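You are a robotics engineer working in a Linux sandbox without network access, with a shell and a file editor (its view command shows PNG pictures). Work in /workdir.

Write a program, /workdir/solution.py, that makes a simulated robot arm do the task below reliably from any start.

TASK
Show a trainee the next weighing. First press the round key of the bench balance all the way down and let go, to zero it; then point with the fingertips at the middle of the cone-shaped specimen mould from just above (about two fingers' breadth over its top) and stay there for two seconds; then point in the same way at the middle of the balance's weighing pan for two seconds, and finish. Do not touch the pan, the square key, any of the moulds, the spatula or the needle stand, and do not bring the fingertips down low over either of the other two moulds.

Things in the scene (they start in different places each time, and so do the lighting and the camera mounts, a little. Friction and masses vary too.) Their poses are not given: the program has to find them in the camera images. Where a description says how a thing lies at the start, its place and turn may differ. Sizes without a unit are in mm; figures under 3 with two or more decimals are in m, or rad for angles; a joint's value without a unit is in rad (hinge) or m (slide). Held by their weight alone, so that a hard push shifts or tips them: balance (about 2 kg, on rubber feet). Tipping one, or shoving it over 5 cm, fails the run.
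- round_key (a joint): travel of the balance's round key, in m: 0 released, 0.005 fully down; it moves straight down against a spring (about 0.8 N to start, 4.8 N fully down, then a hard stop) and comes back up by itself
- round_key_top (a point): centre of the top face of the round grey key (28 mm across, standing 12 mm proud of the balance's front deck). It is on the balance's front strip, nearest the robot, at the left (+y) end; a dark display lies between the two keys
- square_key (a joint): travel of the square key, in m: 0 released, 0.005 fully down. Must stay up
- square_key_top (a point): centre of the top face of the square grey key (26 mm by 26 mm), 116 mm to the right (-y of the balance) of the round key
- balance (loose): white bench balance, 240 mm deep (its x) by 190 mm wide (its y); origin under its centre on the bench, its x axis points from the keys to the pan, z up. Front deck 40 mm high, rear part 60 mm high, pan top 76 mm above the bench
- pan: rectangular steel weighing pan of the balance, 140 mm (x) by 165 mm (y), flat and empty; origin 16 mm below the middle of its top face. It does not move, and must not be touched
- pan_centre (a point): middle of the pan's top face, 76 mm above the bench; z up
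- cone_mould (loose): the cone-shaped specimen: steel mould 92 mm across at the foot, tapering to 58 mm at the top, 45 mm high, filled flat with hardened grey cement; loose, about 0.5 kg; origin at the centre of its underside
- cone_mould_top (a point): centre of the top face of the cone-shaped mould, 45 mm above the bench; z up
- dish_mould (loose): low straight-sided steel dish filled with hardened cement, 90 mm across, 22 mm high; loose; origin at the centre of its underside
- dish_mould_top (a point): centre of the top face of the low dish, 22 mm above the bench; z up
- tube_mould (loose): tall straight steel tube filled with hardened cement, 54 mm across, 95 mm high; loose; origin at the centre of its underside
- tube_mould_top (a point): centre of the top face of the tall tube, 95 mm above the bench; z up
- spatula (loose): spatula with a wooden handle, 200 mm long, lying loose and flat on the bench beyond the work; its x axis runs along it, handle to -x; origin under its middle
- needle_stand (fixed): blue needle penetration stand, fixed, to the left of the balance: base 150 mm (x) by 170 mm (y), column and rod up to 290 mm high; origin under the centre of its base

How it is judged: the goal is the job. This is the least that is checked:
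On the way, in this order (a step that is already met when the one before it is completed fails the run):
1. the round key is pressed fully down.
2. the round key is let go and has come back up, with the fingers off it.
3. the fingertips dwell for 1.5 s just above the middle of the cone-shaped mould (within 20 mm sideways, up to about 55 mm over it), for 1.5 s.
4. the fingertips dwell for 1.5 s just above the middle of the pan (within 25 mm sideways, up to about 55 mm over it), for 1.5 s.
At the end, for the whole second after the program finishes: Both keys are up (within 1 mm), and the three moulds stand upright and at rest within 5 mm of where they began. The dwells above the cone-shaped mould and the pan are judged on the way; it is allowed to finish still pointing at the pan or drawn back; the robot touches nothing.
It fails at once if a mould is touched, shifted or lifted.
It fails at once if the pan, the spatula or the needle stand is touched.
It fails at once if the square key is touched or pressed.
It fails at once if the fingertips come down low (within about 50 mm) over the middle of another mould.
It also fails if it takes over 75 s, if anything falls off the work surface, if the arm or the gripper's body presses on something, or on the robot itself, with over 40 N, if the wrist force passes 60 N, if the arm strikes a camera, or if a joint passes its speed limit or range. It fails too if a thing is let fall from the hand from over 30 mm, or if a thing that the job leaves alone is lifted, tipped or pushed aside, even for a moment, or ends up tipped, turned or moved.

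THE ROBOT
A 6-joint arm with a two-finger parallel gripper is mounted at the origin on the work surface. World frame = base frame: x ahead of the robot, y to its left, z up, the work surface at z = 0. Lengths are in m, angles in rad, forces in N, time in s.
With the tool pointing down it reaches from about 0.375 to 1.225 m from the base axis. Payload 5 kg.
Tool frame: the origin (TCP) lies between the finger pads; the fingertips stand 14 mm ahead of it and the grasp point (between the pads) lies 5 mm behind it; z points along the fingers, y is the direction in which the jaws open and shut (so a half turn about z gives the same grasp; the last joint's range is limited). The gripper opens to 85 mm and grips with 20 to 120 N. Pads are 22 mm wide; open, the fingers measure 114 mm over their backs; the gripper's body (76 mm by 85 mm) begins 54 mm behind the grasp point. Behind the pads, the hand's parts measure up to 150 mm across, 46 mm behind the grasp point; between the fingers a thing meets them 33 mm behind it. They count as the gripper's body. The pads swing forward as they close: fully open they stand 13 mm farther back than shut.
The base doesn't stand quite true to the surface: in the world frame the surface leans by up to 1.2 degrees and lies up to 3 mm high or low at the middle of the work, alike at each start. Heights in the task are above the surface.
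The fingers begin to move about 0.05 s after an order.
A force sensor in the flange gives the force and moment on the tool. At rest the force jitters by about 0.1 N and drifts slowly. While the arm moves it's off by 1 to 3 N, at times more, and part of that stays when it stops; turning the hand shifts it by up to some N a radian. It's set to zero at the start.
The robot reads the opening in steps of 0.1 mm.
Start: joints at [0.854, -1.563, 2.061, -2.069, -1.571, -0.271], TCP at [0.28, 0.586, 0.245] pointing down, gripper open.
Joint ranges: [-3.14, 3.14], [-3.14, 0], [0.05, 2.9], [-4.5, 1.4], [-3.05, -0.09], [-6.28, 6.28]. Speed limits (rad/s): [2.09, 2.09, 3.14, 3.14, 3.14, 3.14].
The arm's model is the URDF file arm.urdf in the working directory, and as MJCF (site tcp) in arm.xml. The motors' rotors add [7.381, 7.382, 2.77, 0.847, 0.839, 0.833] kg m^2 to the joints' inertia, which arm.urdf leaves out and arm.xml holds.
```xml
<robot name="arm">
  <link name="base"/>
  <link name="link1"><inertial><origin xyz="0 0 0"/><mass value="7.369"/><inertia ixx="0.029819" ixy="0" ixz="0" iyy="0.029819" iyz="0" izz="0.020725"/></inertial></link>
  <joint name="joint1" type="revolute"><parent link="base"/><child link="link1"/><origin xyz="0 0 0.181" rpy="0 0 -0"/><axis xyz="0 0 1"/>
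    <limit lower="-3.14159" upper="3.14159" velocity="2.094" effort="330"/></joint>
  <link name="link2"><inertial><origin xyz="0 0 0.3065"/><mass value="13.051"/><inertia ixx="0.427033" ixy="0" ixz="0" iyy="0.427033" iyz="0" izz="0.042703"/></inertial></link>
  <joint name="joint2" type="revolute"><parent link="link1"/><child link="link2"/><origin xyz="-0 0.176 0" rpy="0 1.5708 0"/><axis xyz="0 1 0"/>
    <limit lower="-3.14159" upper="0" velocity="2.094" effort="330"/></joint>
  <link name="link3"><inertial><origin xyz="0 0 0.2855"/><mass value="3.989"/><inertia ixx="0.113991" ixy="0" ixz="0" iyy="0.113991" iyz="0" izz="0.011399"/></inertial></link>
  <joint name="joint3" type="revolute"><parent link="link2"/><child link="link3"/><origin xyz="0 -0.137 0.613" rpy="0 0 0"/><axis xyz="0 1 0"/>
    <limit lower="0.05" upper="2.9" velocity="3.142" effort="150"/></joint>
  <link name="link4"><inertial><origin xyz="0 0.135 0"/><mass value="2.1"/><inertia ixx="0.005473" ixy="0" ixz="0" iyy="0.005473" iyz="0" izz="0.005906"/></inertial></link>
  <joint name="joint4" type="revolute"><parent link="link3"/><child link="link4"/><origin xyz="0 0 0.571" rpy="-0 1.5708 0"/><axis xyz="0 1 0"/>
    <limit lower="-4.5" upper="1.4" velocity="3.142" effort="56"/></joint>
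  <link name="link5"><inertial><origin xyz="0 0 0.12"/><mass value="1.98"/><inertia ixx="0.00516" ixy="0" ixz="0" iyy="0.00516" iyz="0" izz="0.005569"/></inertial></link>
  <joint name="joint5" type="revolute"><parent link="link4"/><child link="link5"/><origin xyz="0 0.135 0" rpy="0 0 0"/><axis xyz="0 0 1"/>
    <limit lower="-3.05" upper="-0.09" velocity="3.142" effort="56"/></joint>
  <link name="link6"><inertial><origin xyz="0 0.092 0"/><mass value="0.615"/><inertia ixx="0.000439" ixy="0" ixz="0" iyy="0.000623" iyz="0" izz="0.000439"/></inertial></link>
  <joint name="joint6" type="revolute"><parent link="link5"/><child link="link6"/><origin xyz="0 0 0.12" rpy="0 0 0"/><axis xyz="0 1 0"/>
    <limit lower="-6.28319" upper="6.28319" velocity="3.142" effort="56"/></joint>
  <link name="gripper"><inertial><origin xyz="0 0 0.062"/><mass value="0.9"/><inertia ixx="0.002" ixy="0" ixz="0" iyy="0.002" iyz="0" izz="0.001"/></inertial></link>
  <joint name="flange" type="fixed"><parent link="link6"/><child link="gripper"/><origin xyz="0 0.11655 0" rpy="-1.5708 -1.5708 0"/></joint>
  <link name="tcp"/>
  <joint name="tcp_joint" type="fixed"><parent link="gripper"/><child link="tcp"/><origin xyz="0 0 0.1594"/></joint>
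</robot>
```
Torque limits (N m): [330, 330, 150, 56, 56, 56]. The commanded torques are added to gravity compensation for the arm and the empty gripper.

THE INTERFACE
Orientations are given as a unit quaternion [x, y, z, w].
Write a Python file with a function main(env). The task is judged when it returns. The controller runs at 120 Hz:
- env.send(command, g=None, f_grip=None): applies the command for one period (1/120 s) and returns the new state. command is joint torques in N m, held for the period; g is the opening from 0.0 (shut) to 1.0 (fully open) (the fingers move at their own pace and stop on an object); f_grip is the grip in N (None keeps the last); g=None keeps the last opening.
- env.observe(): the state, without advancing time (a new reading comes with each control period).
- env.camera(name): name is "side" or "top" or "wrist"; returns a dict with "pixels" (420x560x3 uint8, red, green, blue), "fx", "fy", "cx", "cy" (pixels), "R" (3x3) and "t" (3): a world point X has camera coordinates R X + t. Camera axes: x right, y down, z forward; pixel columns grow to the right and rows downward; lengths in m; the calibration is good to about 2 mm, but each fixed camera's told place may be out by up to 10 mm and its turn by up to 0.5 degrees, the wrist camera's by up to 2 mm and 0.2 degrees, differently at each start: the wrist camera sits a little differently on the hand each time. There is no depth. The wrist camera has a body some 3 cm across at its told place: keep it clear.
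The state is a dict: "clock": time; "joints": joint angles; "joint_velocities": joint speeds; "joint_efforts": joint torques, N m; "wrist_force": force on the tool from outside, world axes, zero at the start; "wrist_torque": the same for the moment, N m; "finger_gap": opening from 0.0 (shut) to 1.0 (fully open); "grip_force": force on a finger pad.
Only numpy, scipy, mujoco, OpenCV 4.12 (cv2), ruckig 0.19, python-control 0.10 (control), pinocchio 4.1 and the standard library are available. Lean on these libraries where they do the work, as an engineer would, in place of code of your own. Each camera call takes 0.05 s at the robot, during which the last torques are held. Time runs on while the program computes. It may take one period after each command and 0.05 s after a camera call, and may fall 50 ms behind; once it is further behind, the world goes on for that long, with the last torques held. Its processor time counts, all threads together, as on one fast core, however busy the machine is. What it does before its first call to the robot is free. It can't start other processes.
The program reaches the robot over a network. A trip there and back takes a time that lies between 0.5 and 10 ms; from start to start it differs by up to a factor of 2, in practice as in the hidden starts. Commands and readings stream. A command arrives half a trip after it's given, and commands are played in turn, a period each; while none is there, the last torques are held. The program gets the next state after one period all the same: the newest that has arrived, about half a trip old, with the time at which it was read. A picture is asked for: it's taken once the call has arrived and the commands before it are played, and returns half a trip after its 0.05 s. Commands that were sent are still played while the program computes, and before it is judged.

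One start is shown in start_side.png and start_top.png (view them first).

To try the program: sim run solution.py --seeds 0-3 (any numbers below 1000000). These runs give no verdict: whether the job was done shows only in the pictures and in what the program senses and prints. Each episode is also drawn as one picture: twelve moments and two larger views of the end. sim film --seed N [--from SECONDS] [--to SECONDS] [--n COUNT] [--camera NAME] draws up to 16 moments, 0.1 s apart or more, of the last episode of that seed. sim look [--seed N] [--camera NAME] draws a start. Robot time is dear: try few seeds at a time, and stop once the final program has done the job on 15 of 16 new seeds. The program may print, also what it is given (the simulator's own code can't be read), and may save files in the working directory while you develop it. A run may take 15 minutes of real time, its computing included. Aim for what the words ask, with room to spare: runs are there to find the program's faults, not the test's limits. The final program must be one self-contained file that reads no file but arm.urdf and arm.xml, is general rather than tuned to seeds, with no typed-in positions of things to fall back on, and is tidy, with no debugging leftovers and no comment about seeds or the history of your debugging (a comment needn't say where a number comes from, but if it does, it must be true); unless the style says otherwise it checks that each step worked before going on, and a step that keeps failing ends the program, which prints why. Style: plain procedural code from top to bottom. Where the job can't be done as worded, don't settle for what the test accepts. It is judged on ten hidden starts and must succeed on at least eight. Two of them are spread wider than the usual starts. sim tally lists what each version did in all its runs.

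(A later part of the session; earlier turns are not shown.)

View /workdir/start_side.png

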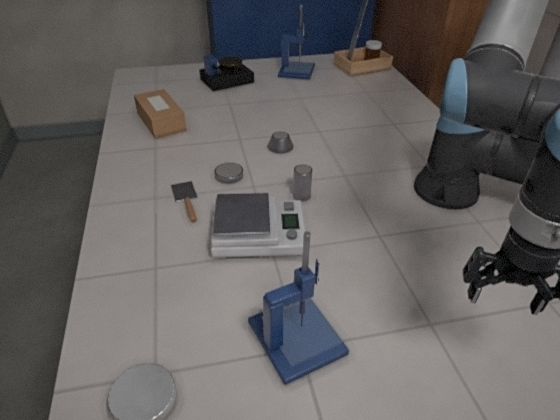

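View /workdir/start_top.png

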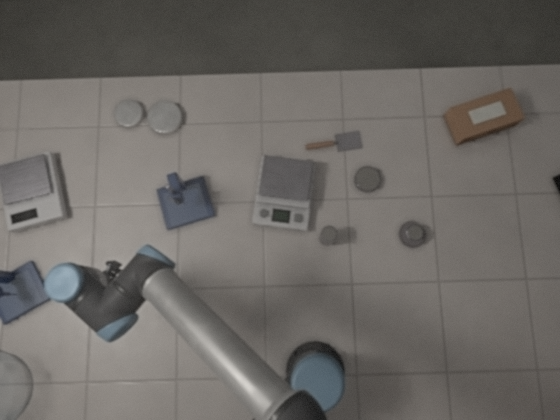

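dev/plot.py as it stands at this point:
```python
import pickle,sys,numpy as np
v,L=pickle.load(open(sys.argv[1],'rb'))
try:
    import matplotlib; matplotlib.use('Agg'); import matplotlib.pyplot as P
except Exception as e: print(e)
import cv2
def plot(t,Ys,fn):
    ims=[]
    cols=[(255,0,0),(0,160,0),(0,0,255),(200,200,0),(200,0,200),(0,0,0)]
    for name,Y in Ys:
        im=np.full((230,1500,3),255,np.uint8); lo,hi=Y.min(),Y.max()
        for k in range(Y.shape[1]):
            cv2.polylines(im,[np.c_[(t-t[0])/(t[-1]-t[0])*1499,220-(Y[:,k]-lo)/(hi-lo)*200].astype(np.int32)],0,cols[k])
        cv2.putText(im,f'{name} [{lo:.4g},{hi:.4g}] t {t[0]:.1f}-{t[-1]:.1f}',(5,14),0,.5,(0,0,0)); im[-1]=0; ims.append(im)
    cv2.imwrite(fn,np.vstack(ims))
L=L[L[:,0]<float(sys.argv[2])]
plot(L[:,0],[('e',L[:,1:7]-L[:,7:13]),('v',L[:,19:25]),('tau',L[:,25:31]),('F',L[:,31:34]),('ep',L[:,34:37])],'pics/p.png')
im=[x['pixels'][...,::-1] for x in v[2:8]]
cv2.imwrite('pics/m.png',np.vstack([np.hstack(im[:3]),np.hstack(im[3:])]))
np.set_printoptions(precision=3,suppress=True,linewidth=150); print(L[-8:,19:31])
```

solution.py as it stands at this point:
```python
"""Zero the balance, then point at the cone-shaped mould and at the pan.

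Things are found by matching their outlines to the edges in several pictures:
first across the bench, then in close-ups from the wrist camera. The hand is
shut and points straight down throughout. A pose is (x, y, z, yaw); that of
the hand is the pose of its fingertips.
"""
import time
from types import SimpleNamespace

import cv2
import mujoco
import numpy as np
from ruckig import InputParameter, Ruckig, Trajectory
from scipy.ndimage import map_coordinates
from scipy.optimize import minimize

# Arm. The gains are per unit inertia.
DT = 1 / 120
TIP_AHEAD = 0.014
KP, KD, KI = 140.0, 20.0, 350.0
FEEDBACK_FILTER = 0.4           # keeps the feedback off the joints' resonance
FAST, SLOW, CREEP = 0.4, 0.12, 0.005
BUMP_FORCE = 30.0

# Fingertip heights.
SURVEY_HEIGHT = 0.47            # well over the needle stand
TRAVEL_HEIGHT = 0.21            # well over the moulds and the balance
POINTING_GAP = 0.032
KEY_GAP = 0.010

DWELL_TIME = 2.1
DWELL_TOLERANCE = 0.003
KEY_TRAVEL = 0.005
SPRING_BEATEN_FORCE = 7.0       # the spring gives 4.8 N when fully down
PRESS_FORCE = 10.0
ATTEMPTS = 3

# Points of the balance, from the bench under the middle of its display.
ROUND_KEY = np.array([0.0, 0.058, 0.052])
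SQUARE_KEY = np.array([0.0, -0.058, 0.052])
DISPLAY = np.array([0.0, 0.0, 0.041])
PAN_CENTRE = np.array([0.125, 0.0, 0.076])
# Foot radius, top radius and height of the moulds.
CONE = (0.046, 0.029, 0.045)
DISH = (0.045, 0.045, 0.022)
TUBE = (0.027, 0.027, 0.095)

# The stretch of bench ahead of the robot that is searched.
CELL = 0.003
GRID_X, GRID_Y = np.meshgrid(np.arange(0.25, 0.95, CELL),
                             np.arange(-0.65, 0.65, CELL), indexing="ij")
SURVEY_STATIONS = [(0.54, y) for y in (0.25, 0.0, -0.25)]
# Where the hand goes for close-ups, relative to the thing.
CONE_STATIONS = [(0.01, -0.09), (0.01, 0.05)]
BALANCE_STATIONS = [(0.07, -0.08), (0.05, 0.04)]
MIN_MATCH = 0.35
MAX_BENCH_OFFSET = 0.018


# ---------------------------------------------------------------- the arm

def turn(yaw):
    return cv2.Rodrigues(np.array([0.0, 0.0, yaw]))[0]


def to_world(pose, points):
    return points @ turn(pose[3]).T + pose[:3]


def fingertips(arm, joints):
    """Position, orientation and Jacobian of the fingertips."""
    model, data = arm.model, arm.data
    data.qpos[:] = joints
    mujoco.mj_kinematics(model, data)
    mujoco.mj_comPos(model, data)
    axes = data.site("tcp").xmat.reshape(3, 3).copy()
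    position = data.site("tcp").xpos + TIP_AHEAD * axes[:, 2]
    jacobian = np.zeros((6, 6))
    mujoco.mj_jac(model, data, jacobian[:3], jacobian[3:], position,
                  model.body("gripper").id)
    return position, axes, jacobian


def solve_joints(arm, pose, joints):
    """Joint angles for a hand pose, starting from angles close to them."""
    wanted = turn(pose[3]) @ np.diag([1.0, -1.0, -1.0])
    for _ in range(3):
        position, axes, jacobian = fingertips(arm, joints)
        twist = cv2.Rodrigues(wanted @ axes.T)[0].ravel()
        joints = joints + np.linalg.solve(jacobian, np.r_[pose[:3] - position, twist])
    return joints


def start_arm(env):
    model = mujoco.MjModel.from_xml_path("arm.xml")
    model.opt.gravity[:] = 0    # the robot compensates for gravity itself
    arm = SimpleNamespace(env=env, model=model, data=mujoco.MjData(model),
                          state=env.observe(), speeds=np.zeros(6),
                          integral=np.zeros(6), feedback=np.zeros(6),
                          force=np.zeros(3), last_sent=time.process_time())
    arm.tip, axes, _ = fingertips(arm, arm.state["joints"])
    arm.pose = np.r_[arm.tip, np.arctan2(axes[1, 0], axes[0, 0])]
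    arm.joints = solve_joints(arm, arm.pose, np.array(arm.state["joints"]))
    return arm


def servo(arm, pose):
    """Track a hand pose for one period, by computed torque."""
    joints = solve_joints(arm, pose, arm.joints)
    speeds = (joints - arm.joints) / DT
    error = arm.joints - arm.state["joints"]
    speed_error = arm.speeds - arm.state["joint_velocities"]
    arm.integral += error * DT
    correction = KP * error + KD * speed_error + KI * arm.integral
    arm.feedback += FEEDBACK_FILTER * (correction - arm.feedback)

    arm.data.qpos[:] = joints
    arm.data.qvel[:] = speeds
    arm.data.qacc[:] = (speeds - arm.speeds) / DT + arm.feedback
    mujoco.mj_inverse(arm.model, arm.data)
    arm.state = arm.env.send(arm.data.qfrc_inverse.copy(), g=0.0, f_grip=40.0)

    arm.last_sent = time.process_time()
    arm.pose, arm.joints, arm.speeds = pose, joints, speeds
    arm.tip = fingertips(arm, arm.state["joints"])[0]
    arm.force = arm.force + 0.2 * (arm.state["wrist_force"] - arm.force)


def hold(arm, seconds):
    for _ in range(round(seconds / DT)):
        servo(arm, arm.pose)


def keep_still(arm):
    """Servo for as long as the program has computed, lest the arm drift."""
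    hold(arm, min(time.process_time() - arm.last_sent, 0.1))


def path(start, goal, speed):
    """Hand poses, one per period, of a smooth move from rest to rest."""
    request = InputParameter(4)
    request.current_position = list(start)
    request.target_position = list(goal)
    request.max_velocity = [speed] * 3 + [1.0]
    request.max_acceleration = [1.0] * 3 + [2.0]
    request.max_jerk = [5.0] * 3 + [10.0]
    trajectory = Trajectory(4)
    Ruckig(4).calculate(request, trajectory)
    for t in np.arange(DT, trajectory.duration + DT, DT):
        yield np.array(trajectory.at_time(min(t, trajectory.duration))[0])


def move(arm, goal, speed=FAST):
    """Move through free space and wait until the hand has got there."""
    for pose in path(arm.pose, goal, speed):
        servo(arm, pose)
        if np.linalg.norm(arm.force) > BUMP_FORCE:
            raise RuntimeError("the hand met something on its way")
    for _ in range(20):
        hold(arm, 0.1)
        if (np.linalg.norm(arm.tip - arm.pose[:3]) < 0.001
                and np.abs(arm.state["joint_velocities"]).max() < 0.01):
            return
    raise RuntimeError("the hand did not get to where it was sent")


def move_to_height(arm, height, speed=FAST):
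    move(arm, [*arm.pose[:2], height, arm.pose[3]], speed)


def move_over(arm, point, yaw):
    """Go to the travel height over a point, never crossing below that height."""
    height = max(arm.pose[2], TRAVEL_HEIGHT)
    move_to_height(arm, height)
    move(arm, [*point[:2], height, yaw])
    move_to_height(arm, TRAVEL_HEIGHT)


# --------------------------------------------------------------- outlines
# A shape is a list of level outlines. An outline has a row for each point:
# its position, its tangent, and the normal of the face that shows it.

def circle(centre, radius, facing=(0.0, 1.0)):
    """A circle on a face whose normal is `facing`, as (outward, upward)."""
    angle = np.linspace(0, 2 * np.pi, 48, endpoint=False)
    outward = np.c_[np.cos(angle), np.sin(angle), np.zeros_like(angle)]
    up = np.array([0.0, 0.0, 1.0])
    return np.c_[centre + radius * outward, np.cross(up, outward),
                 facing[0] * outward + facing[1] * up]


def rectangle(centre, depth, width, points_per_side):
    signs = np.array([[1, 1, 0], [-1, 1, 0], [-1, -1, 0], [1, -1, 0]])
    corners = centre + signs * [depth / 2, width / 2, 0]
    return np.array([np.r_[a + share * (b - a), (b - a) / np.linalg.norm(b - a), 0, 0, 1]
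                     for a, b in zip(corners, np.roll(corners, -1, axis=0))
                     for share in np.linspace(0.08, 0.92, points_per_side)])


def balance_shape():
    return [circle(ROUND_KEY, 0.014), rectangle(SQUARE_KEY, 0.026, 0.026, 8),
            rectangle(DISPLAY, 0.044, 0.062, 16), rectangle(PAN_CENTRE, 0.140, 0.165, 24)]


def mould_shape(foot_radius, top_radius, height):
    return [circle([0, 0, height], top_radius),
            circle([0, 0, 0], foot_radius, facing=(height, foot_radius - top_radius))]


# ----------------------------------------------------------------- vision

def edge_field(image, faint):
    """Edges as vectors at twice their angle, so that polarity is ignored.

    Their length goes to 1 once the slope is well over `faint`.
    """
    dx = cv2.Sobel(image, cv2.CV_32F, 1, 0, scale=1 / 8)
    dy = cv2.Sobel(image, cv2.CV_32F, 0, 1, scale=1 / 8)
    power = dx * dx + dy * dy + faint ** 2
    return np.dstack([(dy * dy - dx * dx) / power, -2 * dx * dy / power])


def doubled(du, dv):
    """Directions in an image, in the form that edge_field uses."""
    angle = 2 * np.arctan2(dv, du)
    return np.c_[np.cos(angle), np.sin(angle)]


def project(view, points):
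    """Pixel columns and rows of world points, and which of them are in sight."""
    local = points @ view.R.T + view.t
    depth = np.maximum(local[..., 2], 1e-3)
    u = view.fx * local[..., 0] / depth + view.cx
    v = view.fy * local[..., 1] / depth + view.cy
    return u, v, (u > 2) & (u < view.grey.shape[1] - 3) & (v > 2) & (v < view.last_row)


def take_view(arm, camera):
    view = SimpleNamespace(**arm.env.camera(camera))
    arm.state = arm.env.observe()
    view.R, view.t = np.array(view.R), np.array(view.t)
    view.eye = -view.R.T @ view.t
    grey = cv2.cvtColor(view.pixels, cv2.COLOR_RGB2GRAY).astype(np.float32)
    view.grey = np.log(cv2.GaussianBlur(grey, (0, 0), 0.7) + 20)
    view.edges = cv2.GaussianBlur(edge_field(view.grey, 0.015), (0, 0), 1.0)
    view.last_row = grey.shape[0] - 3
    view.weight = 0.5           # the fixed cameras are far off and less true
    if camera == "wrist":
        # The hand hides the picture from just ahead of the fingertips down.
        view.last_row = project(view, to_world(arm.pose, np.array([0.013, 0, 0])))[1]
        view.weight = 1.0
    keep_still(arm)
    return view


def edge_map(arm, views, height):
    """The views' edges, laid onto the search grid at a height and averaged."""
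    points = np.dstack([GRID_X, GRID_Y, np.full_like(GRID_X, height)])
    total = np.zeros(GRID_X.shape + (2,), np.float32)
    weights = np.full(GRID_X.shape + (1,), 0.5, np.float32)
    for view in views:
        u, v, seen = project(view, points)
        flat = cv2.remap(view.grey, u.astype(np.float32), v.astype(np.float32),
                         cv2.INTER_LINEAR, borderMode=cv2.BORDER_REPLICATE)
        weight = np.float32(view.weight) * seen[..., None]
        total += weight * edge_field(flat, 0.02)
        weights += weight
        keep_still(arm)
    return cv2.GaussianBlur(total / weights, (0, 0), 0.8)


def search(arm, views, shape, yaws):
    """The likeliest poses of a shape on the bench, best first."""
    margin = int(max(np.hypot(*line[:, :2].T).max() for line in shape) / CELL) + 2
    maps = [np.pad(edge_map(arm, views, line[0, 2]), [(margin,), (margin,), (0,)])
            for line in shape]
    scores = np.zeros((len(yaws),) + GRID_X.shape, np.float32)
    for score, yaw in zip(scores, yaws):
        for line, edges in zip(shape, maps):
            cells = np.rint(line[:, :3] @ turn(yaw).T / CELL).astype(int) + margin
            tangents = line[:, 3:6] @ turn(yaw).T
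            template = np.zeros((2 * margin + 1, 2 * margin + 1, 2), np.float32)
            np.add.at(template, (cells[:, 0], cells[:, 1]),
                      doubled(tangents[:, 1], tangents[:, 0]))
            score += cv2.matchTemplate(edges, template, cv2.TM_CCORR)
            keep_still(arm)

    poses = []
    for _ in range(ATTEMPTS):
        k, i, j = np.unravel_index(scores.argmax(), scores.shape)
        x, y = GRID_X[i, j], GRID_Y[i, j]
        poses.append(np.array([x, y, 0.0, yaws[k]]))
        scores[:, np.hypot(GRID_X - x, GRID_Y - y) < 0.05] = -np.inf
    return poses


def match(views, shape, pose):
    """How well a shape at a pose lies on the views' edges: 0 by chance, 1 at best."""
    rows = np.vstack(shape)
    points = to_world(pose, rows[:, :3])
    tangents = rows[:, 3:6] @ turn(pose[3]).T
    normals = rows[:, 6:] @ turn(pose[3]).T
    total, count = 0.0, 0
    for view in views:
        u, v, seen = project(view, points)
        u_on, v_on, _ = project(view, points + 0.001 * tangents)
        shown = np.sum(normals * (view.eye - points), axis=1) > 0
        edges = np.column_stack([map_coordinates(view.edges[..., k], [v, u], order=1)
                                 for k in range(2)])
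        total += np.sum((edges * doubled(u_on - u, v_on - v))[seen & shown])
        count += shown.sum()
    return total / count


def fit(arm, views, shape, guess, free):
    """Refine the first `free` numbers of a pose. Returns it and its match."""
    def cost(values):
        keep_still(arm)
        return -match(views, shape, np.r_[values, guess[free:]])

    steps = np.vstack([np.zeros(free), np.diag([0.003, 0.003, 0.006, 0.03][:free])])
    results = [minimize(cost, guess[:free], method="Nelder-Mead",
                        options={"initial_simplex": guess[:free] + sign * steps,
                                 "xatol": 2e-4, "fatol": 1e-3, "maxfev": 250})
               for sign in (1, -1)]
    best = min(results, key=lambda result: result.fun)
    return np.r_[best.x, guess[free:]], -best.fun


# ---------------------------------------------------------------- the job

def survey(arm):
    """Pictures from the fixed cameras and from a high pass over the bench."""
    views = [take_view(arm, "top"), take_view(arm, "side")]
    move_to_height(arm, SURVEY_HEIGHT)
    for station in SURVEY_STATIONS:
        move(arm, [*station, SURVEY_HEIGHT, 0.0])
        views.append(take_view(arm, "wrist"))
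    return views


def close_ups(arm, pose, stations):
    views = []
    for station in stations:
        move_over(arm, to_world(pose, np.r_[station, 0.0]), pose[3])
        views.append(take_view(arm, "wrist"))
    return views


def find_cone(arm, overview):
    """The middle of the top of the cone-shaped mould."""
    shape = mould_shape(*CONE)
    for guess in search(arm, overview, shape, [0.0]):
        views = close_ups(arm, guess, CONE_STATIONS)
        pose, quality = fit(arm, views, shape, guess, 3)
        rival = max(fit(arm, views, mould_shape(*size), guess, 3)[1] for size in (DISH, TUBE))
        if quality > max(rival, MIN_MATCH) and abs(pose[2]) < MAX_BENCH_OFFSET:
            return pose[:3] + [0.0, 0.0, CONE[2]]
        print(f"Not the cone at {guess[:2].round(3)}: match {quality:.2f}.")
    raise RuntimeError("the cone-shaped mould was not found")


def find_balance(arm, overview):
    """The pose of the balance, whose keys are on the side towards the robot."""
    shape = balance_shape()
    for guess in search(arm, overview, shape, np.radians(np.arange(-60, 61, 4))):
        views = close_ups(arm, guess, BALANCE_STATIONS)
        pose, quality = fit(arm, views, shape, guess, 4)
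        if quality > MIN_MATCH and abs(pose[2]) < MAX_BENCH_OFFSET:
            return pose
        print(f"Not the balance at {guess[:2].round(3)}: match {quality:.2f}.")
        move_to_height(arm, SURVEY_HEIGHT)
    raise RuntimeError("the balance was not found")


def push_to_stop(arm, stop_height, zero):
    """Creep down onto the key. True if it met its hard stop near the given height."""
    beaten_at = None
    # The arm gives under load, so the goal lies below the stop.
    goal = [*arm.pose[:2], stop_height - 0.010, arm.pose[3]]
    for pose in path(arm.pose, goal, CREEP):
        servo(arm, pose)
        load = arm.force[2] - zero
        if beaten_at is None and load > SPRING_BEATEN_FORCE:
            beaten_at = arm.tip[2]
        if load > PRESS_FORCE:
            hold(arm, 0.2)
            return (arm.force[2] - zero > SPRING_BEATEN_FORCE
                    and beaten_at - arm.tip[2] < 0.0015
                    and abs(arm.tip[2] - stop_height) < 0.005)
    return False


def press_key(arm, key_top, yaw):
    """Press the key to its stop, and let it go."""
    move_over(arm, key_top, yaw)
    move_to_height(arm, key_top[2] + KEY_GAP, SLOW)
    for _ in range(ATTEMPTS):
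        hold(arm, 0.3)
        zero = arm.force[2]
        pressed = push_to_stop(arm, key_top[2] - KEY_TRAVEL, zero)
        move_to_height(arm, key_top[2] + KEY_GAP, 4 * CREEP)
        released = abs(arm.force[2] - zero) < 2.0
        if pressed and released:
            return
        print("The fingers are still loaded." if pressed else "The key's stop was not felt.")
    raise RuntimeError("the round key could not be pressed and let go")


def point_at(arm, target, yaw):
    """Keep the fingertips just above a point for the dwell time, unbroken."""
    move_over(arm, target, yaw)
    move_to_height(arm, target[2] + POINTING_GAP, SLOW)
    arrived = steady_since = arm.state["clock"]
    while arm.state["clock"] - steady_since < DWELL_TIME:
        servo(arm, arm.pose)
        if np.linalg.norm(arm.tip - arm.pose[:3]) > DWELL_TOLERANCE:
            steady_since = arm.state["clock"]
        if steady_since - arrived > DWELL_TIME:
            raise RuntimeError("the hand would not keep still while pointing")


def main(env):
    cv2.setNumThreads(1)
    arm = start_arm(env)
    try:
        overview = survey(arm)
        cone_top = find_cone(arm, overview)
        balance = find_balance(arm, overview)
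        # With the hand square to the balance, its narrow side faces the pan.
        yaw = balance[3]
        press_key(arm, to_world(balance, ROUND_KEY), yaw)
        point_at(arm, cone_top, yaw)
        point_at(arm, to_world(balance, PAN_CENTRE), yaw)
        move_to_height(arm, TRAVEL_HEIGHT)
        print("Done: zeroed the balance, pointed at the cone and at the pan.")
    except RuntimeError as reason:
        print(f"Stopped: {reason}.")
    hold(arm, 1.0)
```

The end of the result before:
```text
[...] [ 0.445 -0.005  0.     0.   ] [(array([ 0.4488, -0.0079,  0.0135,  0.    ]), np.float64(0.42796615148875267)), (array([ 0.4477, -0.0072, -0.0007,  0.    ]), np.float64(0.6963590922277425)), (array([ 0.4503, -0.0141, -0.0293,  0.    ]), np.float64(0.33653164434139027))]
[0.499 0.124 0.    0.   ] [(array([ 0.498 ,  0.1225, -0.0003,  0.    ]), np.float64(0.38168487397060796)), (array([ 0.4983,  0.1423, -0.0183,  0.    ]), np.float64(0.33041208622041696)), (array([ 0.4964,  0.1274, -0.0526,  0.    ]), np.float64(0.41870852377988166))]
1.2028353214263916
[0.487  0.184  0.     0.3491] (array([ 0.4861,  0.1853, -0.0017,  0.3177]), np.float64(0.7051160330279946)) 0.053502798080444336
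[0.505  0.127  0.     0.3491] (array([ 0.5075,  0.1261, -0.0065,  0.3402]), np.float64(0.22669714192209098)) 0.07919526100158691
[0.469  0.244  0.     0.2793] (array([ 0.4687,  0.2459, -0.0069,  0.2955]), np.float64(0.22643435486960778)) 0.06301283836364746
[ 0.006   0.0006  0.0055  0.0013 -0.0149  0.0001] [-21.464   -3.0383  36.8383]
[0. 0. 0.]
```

```bash
cd /workdir; python3 - <<'E'
s=open('solution.py').read()
def rep(a,b):
    global s
    assert s.count(a)==1,a
    s=s.replace(a,b)
rep("from scipy.optimize import minimize\n","from scipy.optimize import minimize\nfrom scipy.spatial.transform import Rotation\n")
rep("cv2.Rodrigues(wanted @ axes.T)[0].ravel()","Rotation.from_matrix(wanted @ axes.T).as_rotvec()")
rep('''def servo(arm, pose):
    """Track a hand pose for one period, by computed torque."""''','''def servo(arm, pose, push=0.0):
    """Track a hand pose for one period by computed torque, plus a downward push."""''')
rep('''    arm.state = arm.env.send(arm.data.qfrc_inverse.copy(), g=0.0, f_grip=40.0)
''','''    torques = arm.data.qfrc_inverse - push * arm.jacobian[2]
    arm.state = arm.env.send(torques, g=0.0, f_grip=40.0)
''')
rep('''arm.tip = fingertips(arm, arm.state["joints"])[0]''','''arm.tip, _, arm.jacobian = fingertips(arm, arm.state["joints"])''')
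rep('''arm.tip, axes, _ = fingertips''','''arm.tip, axes, arm.jacobian = fingertips''')
rep('''    """Refine the first `free` numbers of a pose. Returns it and its match."""''','''    """Refine the first `free` numbers of a pose."""''')
rep('''    return np.r_[best.x, guess[free:]], -best.fun
''','''    return np.r_[best.x, guess[free:]]


def confirmed(views, shape, pose):
    """True if the shape stands on the bench and every outline of it is seen."""
    return (abs(pose[2]) < MAX_BENCH_OFFSET
            and all(match(views, [line], pose) > MIN_MATCH for line in shape))
''')
rep('''        pose, quality = fit(arm, views, shape, guess, 3)
        rival = max(fit(arm, views, mould_shape(*size), guess, 3)[1] for size in (DISH, TUBE))
        if quality > max(rival, MIN_MATCH) and abs(pose[2]) < MAX_BENCH_OFFSET:
''','''        pose = fit(arm, views, shape, guess, 3)
        if confirmed(views, shape, pose):
''')
rep('''        pose, quality = fit(arm, views, shape, guess, 4)
        if quality > MIN_MATCH and abs(pose[2]) < MAX_BENCH_OFFSET:
''','''        pose = fit(arm, views, shape, guess, 4)
        if confirmed(views, shape, pose):
''')
s=s.replace(": match {quality:.2f}.",".")
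rep('''# Foot radius, top radius and height of the moulds.
CONE = (0.046, 0.029, 0.045)
DISH = (0.045, 0.045, 0.022)
TUBE = (0.027, 0.027, 0.095)
''','''
CONE_FOOT_RADIUS, CONE_TOP_RADIUS, CONE_HEIGHT = 0.046, 0.029, 0.045
''')
rep(s[s.index("def mould_shape"):s.index("# ----------------------------------------------------------------- vision")],'''def cone_shape():
    flank = (CONE_HEIGHT, CONE_FOOT_RADIUS - CONE_TOP_RADIUS)
    return [circle([0, 0, CONE_HEIGHT], CONE_TOP_RADIUS),
            circle([0, 0, 0], CONE_FOOT_RADIUS, facing=flank)]


''')
rep("mould_shape(*CONE)","cone_shape()"); rep("CONE[2]","CONE_HEIGHT")
rep(s[s.index("def push_to_stop"):s.index("def point_at")],'''def bear(arm, pose, zero):
    """Servo for one period, matching the upward load on the fingers. Returns it."""
    servo(arm, pose, push=np.clip(arm.force[2] - zero, 0.0, PRESS_FORCE))
    return arm.force[2] - zero


def push_to_stop(arm, stop_height, zero):
    """Creep down onto the key. True if it met its hard stop near the given height."""
    beaten_at = None
    # The arm gives under load, so the goal lies below the stop.
    goal = [*arm.pose[:2], stop_height - 0.008, arm.pose[3]]
    for pose in path(arm.pose, goal, CREEP):
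        load = bear(arm, pose, zero)
        if beaten_at is None and load > SPRING_BEATEN_FORCE:
            beaten_at = arm.tip[2]
        if load > PRESS_FORCE:
            held = np.mean([bear(arm, pose, zero) for _ in range(round(0.3 / DT))])
            return (held > SPRING_BEATEN_FORCE
                    and beaten_at - arm.tip[2] < 0.0015
                    and abs(arm.tip[2] - stop_height) < 0.005)
    return False


def let_go(arm, clear_height, zero):
    """Ease off the key. True if the fingers end up free of load."""
    for pose in path(arm.pose, [*arm.pose[:2], clear_height, arm.pose[3]], 3 * CREEP):
        bear(arm, pose, zero)
    hold(arm, 0.3)
    return abs(arm.force[2] - zero) < 3.0 and arm.tip[2] > clear_height - 0.003


def press_key(arm, key_top, yaw):
    """Press the key to its stop, and let it go."""
    move_over(arm, key_top, yaw)
    move_to_height(arm, key_top[2] + KEY_GAP, SLOW)
    for _ in range(ATTEMPTS):
        hold(arm, 0.3)
        zero = arm.force[2]
        pressed = push_to_stop(arm, key_top[2] - KEY_TRAVEL, zero)
        released = let_go(arm, key_top[2] + KEY_GAP, zero)
        if pressed and released:
            return
        print("The fingers are still loaded." if pressed else "The key's stop was not felt.")
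    raise RuntimeError("the round key could not be pressed and let go")


''')
open('solution.py','w').write(s)
E
cat > dev/tail.py <<'E'

import pickle
_main,_servo,_view,_conf,_push=main,servo,take_view,confirmed,push_to_stop
LOG=[];VIEWS=[];FITS=[]
def servo(arm,pose,push=0.):
    _servo(arm,pose,push); LOG.append(np.r_[arm.state['clock'],pose,arm.tip,arm.state['wrist_force'],push])
def take_view(arm,c):
    v=_view(arm,c); VIEWS.append(v); return v
def confirmed(views,shape,pose):
    print('fit',pose.round(4),[round(float(match(views,[l],pose)),2) for l in shape]); FITS.append((len(VIEWS),len(shape),pose)); return _conf(views,shape,pose)
def push_to_stop(arm,h,z):
    r=_push(arm,h,z); print('press',r,'t',arm.state['clock'],'dz mm',round((arm.tip[2]-h)*1e3,1),'load',round(arm.force[2]-z,1),'dxy',((arm.tip-arm.pose[:3])*1e3).round(1)); return r
def main(env):
    _main(env); n=int(abs(VIEWS[0].t[0])*1e6); print('file',n)
    pickle.dump((VIEWS,np.array(LOG),FITS),open(f'data/r_{n}.pkl','wb'))
E
cat > dev/show.py <<'E'
import sys,pickle,numpy as np,cv2
sys.path.insert(0,'.')
import solution as S
rows=[]
for f in sys.argv[1:]:
    V,L,F=pickle.load(open(f,'rb')); row=[]
    for n,k,pose in F:
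        sh=S.cone_shape() if k==2 else S.balance_shape()
        for v in V[n-2:n]:
            u,w,_=S.project(v,S.to_world(pose,np.vstack(sh)[:,:3])); c=np.array([u.min()+u.max(),w.min()+w.max()])/2
            s=340/max(np.ptp(u),np.ptp(w)); im=cv2.warpAffine(v.pixels[...,::-1].copy(),np.c_[np.eye(2)*s,200-s*c],(400,400),flags=cv2.INTER_CUBIC)
            for a,b in zip(u[::2],w[::2]): cv2.circle(im,(round((a-c[0])*s+200),round((b-c[1])*s+200)),1,(0,0,255),-1)
            row.append(im)
    rows+=row
while len(rows)%4: rows.append(rows[0]*0)
cv2.imwrite('pics/m.png',np.vstack([np.hstack(rows[i:i+4]) for i in range(0,len(rows),4)]))
if L[:,11].max()>0:
    t=L[L[:,11]>0,0]; L=L[(L[:,0]>t[0]-.3)&(L[:,0]<t[-1]+.3)]
    src=open('dev/plot.py').read(); exec(src[src.index('def plot'):src.index('L=L[L')])
    plot(L[:,0],[('z',L[:,[3,7]]),('err',L[:,5:8]-L[:,1:4]),('F',L[:,8:12]-L[0,8:12])],'pics/p.png')
E
cat solution.py dev/tail.py > dev/logged.py; sim run dev/logged.py --seeds 2-3; python3 dev/show.py data/r_*.pkl
```

View /workdir/pics/m.png

View /workdir/pics/p.png

```text
seed 2: ran (28.41 s, 0.1 s of it while the program computed)
  peaks (forces smoothed over 0.04 s; joint_speed as a share of its limit): {'wrist_N': 2.17, 'joint_speed': 0.36}
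  printed:
    fit [ 0.6537 -0.0819  0.0028  0.    ] [0.55, 0.64]
    fit [ 0.4288  0.2353 -0.002  -0.2857] [0.17, 0.17, 0.46, 0.79]
    Not the balance at [0.43  0.235].
    fit [ 0.4119  0.175  -0.0047 -0.2535] [0.0, 0.05, 0.25, 0.32]
    Not the balance at [0.415 0.175].
    fit [ 0.4479  0.2958 -0.0045 -0.3244] [0.01, 0.01, 0.19, 0.16]
    Not the balance at [0.451 0.292].
    Stopped: the balance was not found.
    file 122332
seed 3: ran (27.98 s, 0.22 s of it while the program computed)
  peaks (forces smoothed over 0.04 s; joint_speed as a share of its limit): {'wrist_N': 2.0, 'joint_speed': 0.36}
  printed:
    fit [ 0.5467 -0.0639  0.0031  0.    ] [0.66, 0.74]
    fit [ 4.537e-01  1.255e-01 -4.000e-04  6.140e-02] [0.2, 0.18, 0.45, 0.8]
    Not the balance at [0.454 0.127].
    fit [ 0.4577  0.0633 -0.0032  0.0738] [-0.0, 0.07, 0.47, 0.18]
    Not the balance at [0.457 0.064].
    fit [ 0.4513  0.1878 -0.0029  0.0305] [0.01, 0.0, 0.33, 0.29]
    Not the balance at [0.454 0.187].
    Stopped: the balance was not found.
    file 89086
seed 2 drawn, picture: /workdir/pics/film_6_2.png
seed 3 drawn, picture: /workdir/pics/film_6_3.png
2 run
```

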